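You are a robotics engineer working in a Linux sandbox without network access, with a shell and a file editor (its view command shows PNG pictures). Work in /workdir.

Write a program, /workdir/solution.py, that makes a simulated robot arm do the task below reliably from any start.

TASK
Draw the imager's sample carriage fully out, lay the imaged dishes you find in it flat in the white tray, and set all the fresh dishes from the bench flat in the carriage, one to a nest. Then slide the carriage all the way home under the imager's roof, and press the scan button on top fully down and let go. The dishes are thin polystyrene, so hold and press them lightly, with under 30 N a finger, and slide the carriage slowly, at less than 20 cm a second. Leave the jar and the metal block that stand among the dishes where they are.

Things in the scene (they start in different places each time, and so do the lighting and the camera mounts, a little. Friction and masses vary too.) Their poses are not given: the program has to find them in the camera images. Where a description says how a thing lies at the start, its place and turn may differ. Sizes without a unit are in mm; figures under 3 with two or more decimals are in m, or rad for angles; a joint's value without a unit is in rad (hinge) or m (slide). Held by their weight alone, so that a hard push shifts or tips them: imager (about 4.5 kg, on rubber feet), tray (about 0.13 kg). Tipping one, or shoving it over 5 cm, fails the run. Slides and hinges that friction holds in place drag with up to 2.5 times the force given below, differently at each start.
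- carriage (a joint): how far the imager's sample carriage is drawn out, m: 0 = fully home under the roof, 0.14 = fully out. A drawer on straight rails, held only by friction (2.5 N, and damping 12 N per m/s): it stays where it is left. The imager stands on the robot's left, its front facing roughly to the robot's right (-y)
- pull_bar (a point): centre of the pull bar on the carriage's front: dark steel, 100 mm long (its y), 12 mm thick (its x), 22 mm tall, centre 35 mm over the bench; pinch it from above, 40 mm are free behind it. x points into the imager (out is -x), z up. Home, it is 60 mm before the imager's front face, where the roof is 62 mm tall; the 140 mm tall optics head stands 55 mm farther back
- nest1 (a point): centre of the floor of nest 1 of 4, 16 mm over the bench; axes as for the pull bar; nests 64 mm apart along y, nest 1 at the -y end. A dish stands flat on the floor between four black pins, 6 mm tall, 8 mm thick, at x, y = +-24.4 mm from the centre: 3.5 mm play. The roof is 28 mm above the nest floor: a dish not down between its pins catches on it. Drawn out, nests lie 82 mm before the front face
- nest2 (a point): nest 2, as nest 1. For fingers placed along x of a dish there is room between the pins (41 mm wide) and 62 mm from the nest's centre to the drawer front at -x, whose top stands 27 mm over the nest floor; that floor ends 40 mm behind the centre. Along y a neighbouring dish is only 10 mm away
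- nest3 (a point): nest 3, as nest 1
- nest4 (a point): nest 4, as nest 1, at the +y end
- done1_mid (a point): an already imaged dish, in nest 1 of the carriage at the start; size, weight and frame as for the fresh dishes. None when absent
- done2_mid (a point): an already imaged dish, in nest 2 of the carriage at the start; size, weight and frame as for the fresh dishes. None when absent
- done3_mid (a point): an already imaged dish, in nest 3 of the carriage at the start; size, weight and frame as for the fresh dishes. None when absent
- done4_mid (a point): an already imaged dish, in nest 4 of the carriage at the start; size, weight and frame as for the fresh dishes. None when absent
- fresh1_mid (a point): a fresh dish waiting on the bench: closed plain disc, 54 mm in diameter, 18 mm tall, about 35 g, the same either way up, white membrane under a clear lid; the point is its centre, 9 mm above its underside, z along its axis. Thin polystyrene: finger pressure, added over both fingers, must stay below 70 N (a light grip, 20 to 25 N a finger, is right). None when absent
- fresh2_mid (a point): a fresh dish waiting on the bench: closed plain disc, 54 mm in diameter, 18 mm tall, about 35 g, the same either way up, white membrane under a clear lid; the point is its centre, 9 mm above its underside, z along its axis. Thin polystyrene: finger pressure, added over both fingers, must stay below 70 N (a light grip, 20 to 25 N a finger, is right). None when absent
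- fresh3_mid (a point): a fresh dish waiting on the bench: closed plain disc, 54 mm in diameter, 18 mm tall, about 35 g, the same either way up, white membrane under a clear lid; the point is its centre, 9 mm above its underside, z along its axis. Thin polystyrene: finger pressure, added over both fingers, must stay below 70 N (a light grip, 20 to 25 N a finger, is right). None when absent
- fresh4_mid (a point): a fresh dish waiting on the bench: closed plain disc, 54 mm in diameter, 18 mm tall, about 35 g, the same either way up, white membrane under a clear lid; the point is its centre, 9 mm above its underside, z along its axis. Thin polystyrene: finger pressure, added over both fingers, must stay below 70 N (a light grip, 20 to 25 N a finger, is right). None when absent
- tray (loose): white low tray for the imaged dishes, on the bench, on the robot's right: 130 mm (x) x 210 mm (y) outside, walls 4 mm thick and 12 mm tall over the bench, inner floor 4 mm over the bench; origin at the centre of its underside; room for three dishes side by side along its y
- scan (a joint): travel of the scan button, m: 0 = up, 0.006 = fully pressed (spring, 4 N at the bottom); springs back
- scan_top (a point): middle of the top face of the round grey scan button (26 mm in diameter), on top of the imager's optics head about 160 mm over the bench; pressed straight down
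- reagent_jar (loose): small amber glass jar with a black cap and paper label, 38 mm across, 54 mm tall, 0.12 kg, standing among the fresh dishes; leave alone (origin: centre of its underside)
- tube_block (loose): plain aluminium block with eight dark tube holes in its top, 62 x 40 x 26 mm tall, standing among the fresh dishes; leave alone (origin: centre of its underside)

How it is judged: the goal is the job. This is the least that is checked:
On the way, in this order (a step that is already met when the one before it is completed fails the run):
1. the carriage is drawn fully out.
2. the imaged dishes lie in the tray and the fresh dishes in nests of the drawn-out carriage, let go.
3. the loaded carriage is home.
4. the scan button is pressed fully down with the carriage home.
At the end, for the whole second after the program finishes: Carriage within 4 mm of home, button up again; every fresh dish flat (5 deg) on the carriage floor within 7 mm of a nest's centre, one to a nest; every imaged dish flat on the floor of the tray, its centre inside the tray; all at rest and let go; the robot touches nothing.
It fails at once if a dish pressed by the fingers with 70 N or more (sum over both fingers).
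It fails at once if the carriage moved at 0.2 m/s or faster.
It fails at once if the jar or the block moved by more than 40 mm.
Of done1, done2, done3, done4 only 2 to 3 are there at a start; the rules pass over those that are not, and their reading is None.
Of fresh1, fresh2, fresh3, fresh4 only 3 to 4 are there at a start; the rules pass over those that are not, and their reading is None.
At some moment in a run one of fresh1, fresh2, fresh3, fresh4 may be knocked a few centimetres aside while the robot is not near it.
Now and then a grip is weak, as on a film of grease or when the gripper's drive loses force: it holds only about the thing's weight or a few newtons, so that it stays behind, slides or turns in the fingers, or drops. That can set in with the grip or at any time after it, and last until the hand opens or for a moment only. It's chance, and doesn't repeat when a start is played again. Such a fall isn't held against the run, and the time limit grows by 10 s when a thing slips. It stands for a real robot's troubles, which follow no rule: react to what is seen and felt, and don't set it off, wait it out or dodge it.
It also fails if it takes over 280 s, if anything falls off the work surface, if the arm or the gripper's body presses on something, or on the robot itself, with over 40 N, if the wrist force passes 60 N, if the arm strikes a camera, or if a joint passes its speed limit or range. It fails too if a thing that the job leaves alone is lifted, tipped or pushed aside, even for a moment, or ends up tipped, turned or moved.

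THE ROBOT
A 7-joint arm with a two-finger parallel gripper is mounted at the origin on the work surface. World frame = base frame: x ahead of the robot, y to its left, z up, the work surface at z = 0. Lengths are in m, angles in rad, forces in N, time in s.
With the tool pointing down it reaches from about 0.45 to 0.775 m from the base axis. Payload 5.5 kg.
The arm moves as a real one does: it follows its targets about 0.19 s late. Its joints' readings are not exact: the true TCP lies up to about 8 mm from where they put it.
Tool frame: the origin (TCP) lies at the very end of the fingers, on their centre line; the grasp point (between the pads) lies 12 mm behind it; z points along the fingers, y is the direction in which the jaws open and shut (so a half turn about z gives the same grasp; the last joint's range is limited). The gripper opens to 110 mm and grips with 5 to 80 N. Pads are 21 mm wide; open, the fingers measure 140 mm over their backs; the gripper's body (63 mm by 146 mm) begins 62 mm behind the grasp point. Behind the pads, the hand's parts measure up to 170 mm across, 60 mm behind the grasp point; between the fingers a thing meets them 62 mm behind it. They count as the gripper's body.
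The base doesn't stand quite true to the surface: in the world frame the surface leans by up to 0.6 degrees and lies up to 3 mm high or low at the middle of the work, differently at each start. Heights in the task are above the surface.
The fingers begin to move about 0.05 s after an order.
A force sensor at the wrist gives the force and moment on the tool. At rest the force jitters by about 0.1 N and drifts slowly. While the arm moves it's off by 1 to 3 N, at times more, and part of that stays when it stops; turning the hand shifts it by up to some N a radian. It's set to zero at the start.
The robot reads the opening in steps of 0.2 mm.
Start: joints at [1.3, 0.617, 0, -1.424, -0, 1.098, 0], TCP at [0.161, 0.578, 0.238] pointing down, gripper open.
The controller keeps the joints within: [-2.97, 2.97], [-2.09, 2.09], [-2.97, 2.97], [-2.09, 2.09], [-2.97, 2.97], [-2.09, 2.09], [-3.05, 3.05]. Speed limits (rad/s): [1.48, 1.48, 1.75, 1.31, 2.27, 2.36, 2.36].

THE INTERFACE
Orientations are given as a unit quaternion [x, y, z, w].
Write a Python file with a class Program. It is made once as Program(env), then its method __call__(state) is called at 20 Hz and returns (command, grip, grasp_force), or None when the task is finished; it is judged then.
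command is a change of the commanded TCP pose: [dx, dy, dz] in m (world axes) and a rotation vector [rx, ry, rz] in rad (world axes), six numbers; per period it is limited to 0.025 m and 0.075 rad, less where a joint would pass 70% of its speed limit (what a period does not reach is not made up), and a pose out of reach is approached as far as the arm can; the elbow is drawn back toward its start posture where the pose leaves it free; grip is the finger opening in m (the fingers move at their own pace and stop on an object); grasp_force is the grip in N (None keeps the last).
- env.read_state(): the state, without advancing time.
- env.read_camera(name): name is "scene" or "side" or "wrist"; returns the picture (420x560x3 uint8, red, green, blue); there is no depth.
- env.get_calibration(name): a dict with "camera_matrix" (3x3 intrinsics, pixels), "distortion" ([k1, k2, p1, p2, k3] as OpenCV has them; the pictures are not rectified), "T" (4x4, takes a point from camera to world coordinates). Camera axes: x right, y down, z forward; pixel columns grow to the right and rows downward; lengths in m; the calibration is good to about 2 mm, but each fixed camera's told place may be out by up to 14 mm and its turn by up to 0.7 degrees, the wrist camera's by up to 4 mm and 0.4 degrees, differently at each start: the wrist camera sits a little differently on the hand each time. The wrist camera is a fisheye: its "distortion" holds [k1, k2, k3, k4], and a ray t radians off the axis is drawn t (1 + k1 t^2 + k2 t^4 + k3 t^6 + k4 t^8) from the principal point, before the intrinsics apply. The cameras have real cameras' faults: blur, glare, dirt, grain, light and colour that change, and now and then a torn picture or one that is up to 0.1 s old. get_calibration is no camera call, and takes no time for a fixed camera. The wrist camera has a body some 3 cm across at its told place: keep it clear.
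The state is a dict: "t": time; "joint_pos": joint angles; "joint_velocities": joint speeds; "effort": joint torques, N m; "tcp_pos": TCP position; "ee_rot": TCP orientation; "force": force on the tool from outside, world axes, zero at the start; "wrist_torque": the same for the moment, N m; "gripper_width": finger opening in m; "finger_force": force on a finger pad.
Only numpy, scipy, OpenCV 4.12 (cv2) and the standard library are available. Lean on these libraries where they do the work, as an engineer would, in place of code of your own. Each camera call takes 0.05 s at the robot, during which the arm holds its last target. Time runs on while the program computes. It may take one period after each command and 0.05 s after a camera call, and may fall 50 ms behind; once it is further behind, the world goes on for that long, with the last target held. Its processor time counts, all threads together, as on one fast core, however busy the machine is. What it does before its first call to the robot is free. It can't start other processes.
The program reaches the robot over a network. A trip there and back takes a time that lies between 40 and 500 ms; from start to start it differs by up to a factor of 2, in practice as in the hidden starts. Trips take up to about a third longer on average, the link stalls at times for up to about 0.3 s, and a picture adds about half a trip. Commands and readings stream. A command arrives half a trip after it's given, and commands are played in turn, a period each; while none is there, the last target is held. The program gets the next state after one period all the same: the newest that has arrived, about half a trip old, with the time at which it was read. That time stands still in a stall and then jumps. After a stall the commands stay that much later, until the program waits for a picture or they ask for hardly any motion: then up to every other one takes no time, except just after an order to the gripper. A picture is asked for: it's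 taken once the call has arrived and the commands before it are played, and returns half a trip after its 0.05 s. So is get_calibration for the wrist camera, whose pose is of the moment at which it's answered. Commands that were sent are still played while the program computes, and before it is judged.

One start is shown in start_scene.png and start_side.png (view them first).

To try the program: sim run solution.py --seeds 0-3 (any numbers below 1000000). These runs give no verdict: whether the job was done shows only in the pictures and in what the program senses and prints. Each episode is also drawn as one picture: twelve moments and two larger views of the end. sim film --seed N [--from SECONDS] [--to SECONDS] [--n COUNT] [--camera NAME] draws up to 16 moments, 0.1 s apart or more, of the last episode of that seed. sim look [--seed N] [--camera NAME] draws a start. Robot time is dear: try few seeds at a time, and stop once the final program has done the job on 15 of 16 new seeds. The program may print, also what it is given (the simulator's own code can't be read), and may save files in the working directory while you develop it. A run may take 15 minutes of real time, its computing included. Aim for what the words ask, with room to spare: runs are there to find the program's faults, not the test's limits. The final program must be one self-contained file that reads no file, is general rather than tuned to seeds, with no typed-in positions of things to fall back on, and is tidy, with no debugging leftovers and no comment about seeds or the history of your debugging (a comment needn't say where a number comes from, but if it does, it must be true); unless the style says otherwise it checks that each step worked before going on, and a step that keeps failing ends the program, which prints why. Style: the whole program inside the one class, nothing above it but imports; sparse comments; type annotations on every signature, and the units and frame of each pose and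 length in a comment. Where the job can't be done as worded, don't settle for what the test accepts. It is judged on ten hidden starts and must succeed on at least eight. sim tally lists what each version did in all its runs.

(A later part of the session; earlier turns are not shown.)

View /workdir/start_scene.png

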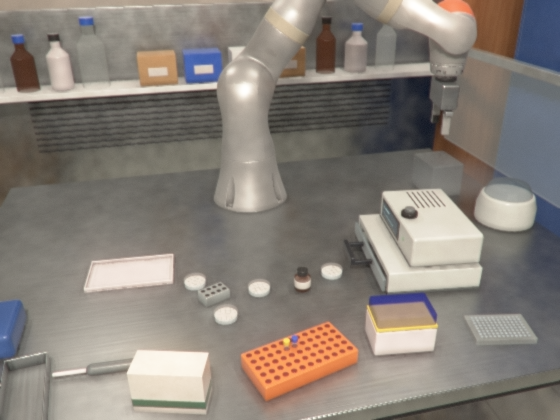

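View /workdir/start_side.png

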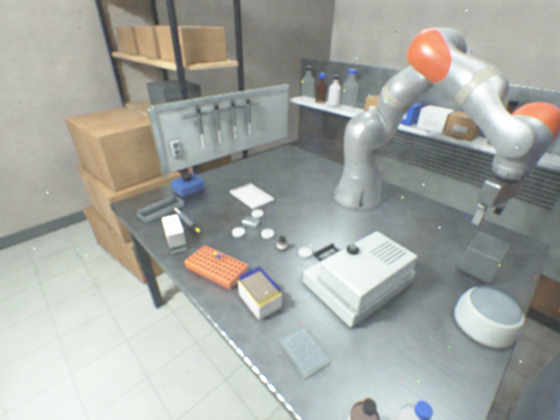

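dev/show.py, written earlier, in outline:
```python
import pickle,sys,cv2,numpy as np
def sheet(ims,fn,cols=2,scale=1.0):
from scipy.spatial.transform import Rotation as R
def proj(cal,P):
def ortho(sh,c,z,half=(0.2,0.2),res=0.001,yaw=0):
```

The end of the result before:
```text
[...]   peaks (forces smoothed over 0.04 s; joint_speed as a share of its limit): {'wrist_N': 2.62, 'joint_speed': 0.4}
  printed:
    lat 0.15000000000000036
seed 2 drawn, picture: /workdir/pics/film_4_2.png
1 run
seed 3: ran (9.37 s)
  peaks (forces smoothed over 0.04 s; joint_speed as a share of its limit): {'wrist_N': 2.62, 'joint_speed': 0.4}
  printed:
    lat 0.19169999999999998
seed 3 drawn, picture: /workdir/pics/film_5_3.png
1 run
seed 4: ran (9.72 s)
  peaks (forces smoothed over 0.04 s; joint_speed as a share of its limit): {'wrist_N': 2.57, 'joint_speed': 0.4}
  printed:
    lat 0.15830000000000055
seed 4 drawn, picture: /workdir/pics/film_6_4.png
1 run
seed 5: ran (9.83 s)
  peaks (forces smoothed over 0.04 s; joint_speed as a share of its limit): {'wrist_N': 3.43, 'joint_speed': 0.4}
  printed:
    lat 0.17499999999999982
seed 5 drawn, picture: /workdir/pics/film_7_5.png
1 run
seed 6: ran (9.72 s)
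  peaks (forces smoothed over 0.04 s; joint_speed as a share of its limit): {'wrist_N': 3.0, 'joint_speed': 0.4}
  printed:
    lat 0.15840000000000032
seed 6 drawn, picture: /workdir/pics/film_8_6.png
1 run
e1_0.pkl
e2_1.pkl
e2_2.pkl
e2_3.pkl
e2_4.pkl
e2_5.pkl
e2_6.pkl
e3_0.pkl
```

```bash
cd /workdir; python3 -c "
import sys;sys.path.insert(0,'dev')
from show import *
sh,log=pickle.load(open('dev/data/e3_0.pkl','rb'))
sheet([s['im'] for s in sh[:4]],'dev/a.png',2,1.5)
sheet([s['im'] for s in sh[5:11]],'dev/b.png',2,1.5)
ims=[]
for k in range(1,7):
  sh,log=pickle.load(open('dev/data/e2_%d.pkl'%k,'rb'))
  ims+=[s['im'] for s in sh[3:7]]
sheet(ims[:12],'dev/c.png',4,0.9);sheet(ims[12:],'dev/d.png',4,0.9)
"
```

View /workdir/dev/a.png

View /workdir/dev/b.png

View /workdir/dev/c.png

View /workdir/dev/d.png

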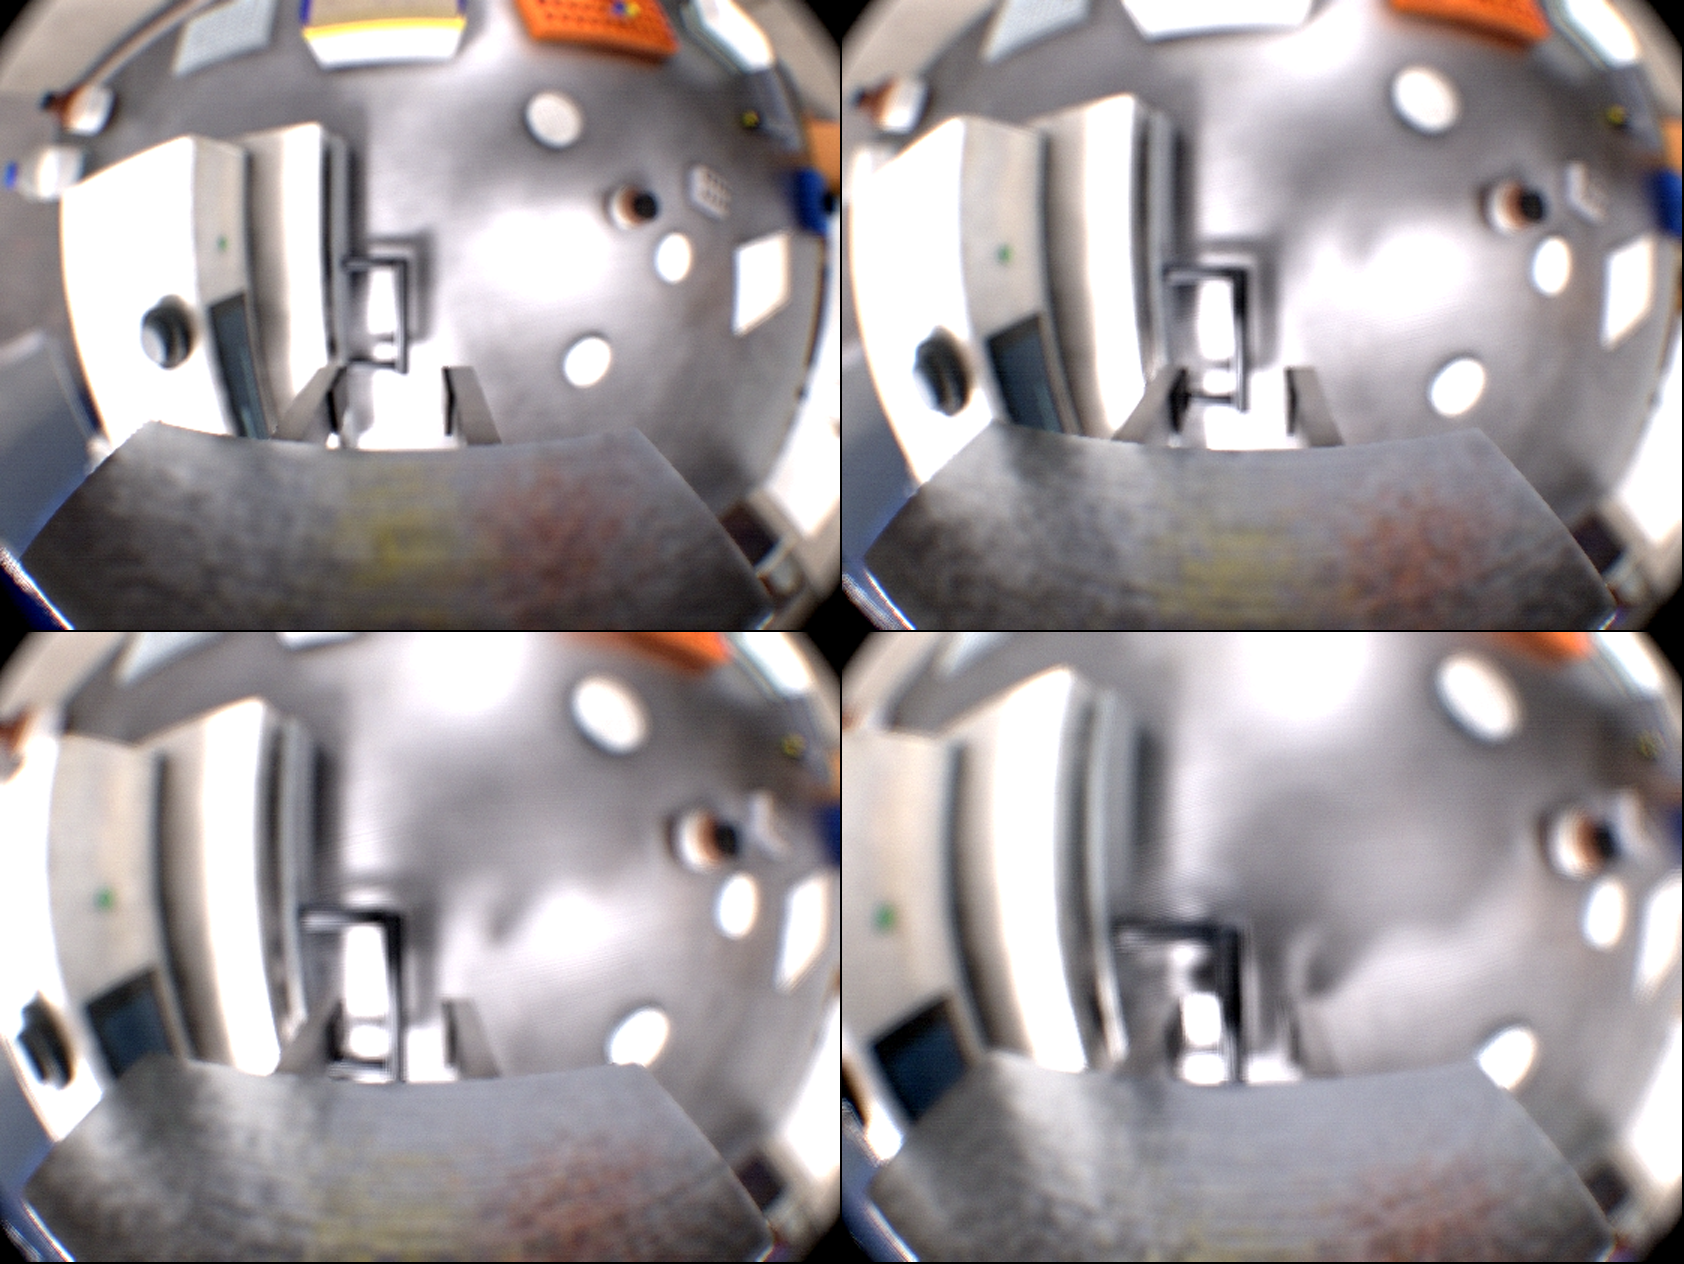

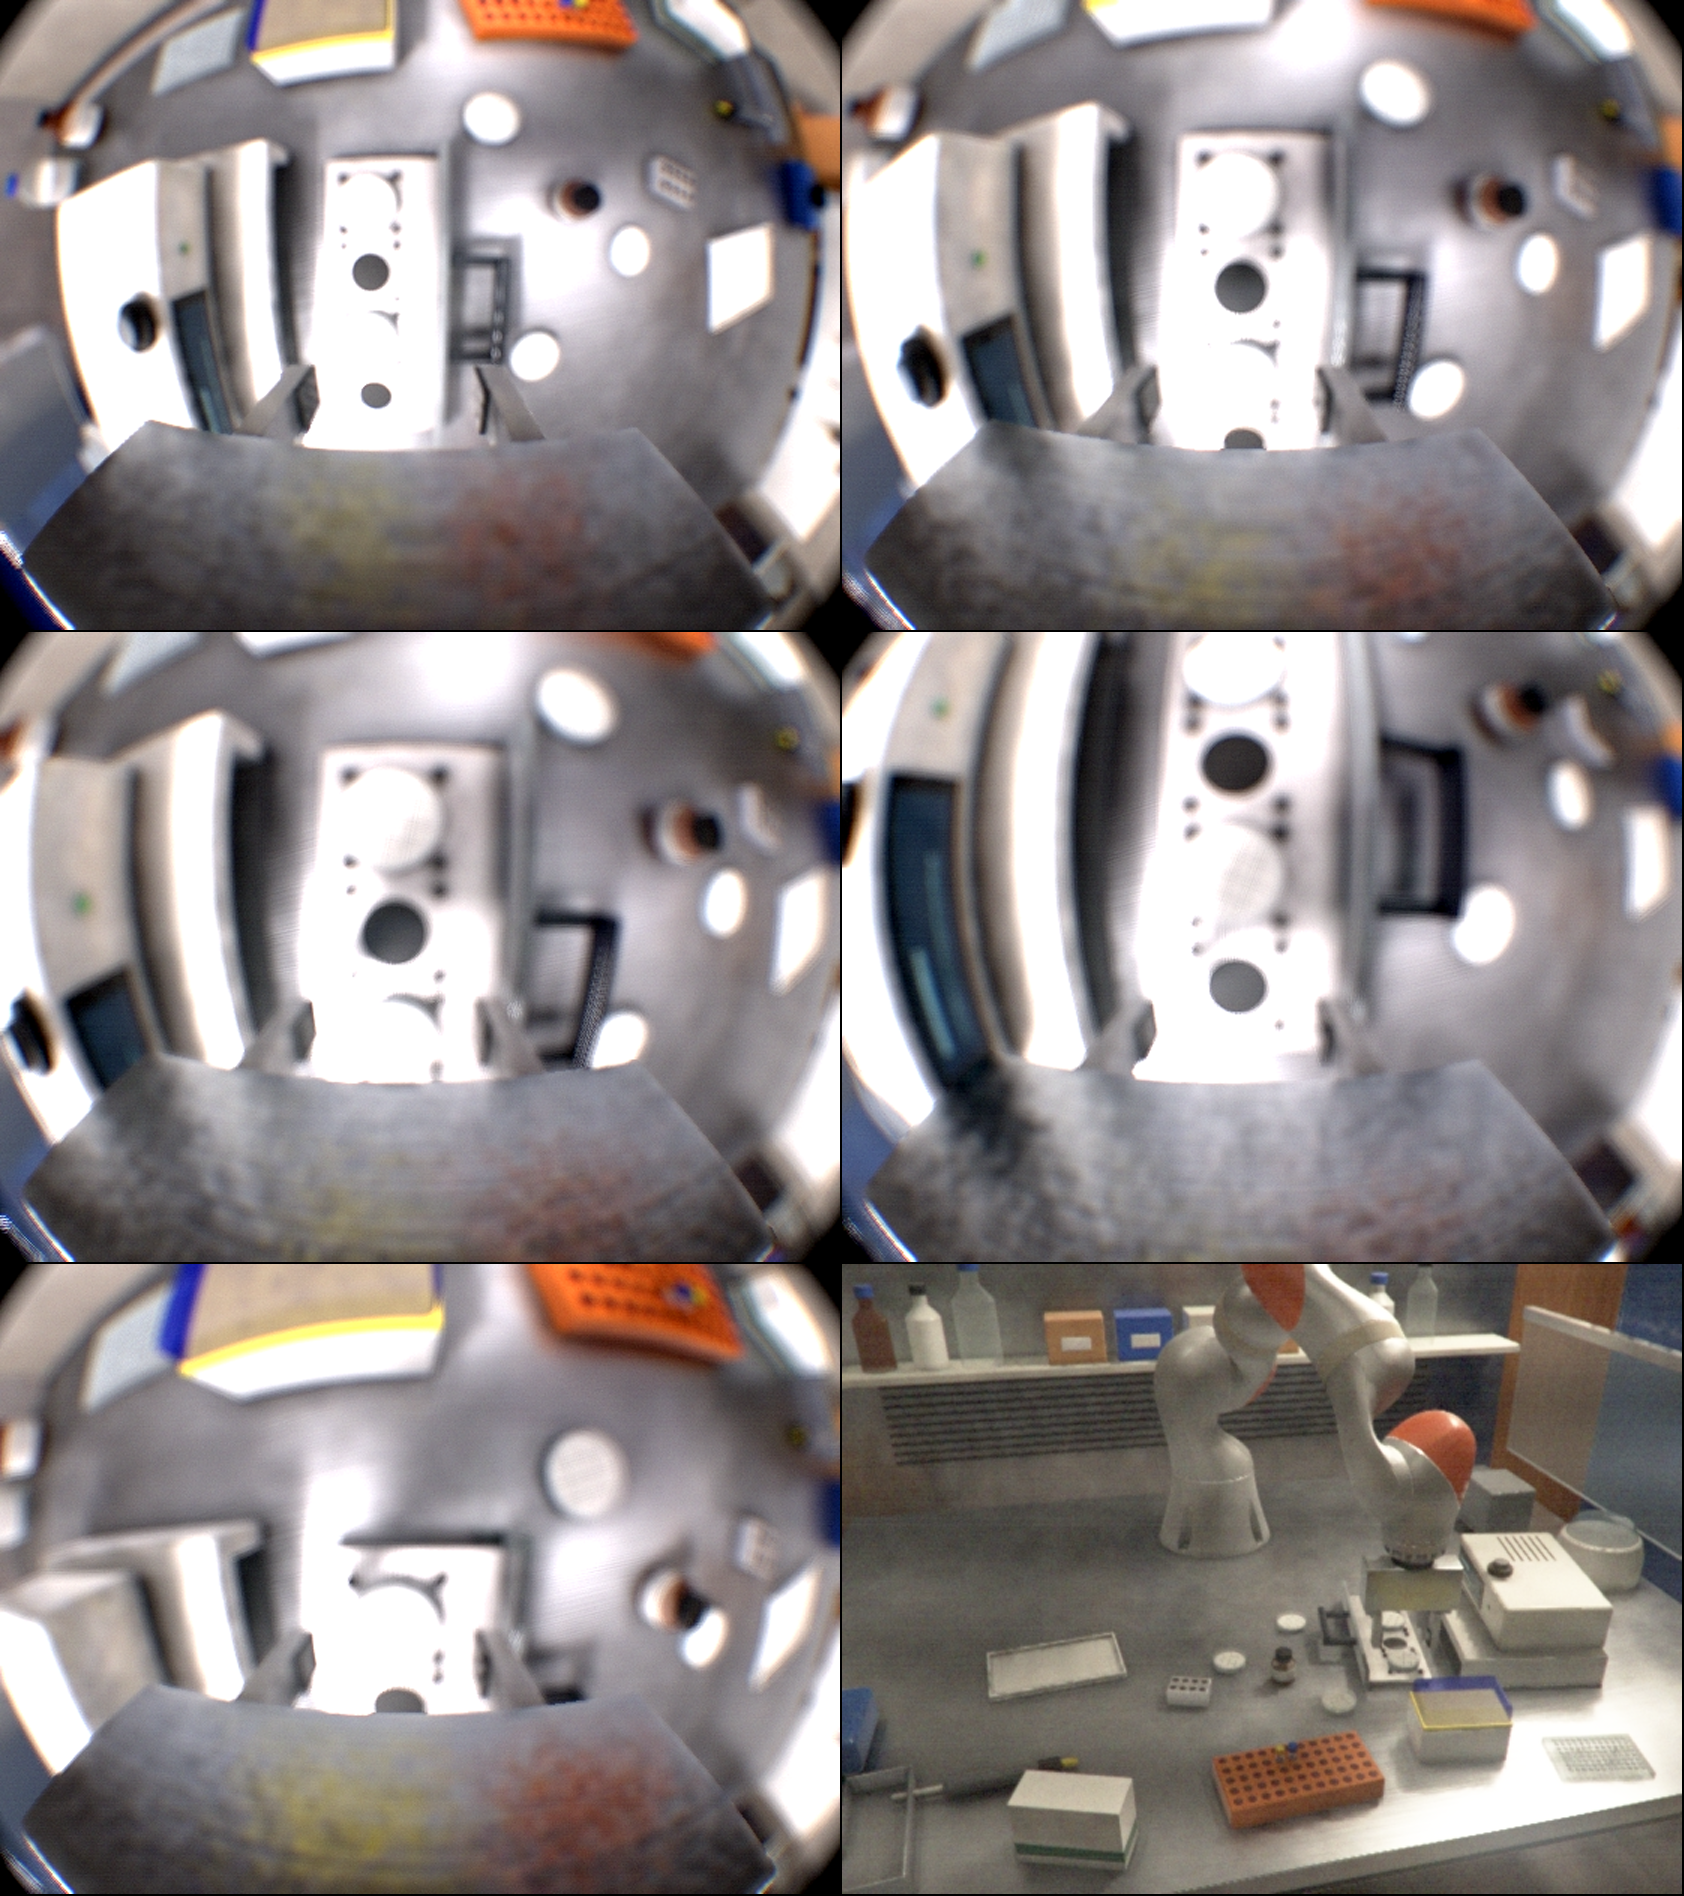

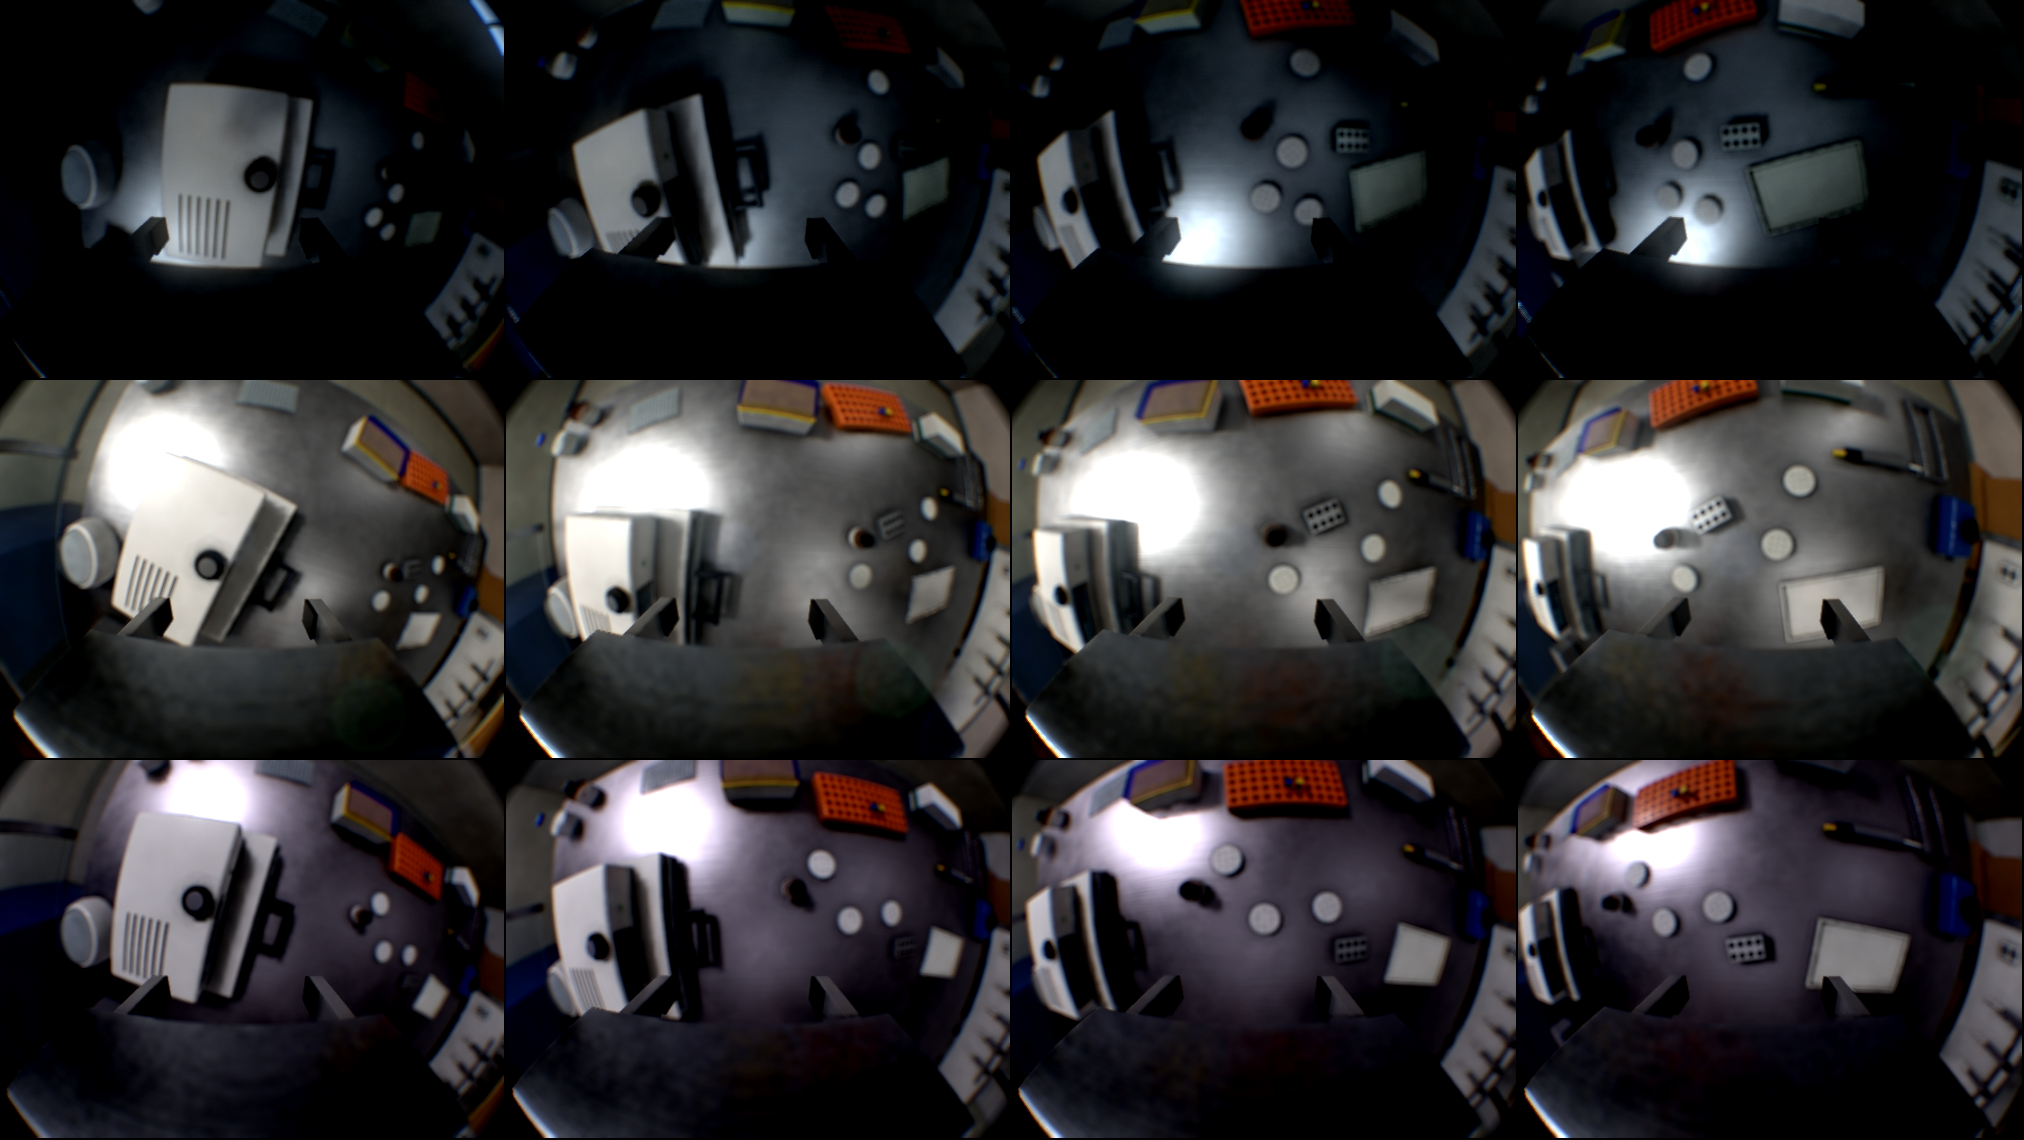

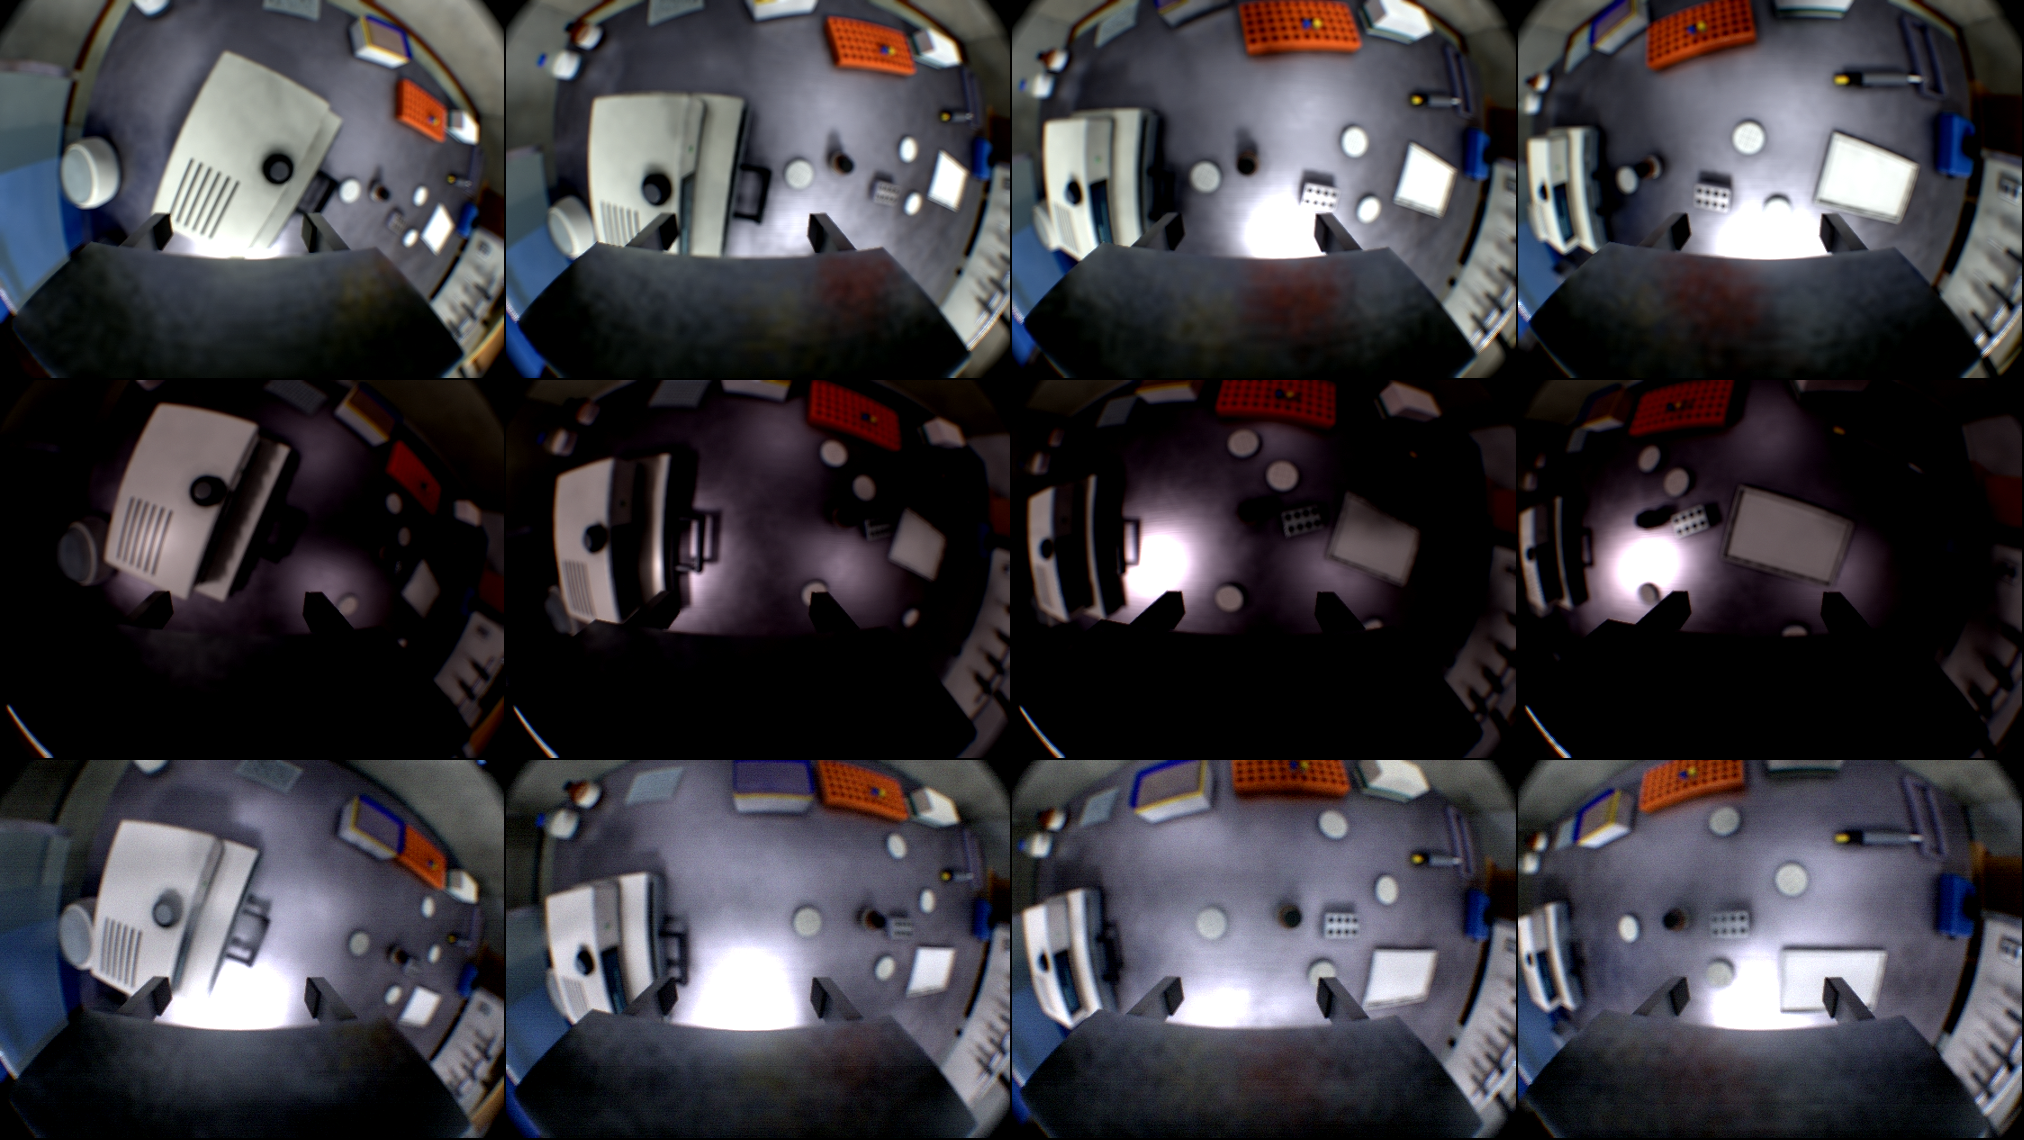

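```bash
cd /workdir; cat > dev/t1.py <<'EOF'
import sys;sys.path.insert(0,'dev')
from show import *
def lg(im):
    g=np.log(im.astype(np.float32)+6);return np.clip((g-np.log(6))/np.log(261/6)*255,0,255).astype(np.uint8)
ims=[]
for k in map(int,sys.argv[1:]):
  sh,log=pickle.load(open('dev/data/e2_%d.pkl'%k,'rb'))
  h=(0.2,0.42);r=0.0013
  for i in (0,1,3,4,5,6):
    o=ortho(sh[i],(0.58,0.0),0.018,h,r)
    ims.append(grid(lg(o) if i>1 else o,h,r,0.1))
sheet(ims,'dev/a.png',6,1)
EOF
python3 dev/t1.py 1 4 5
```

View /workdir/dev/a.png

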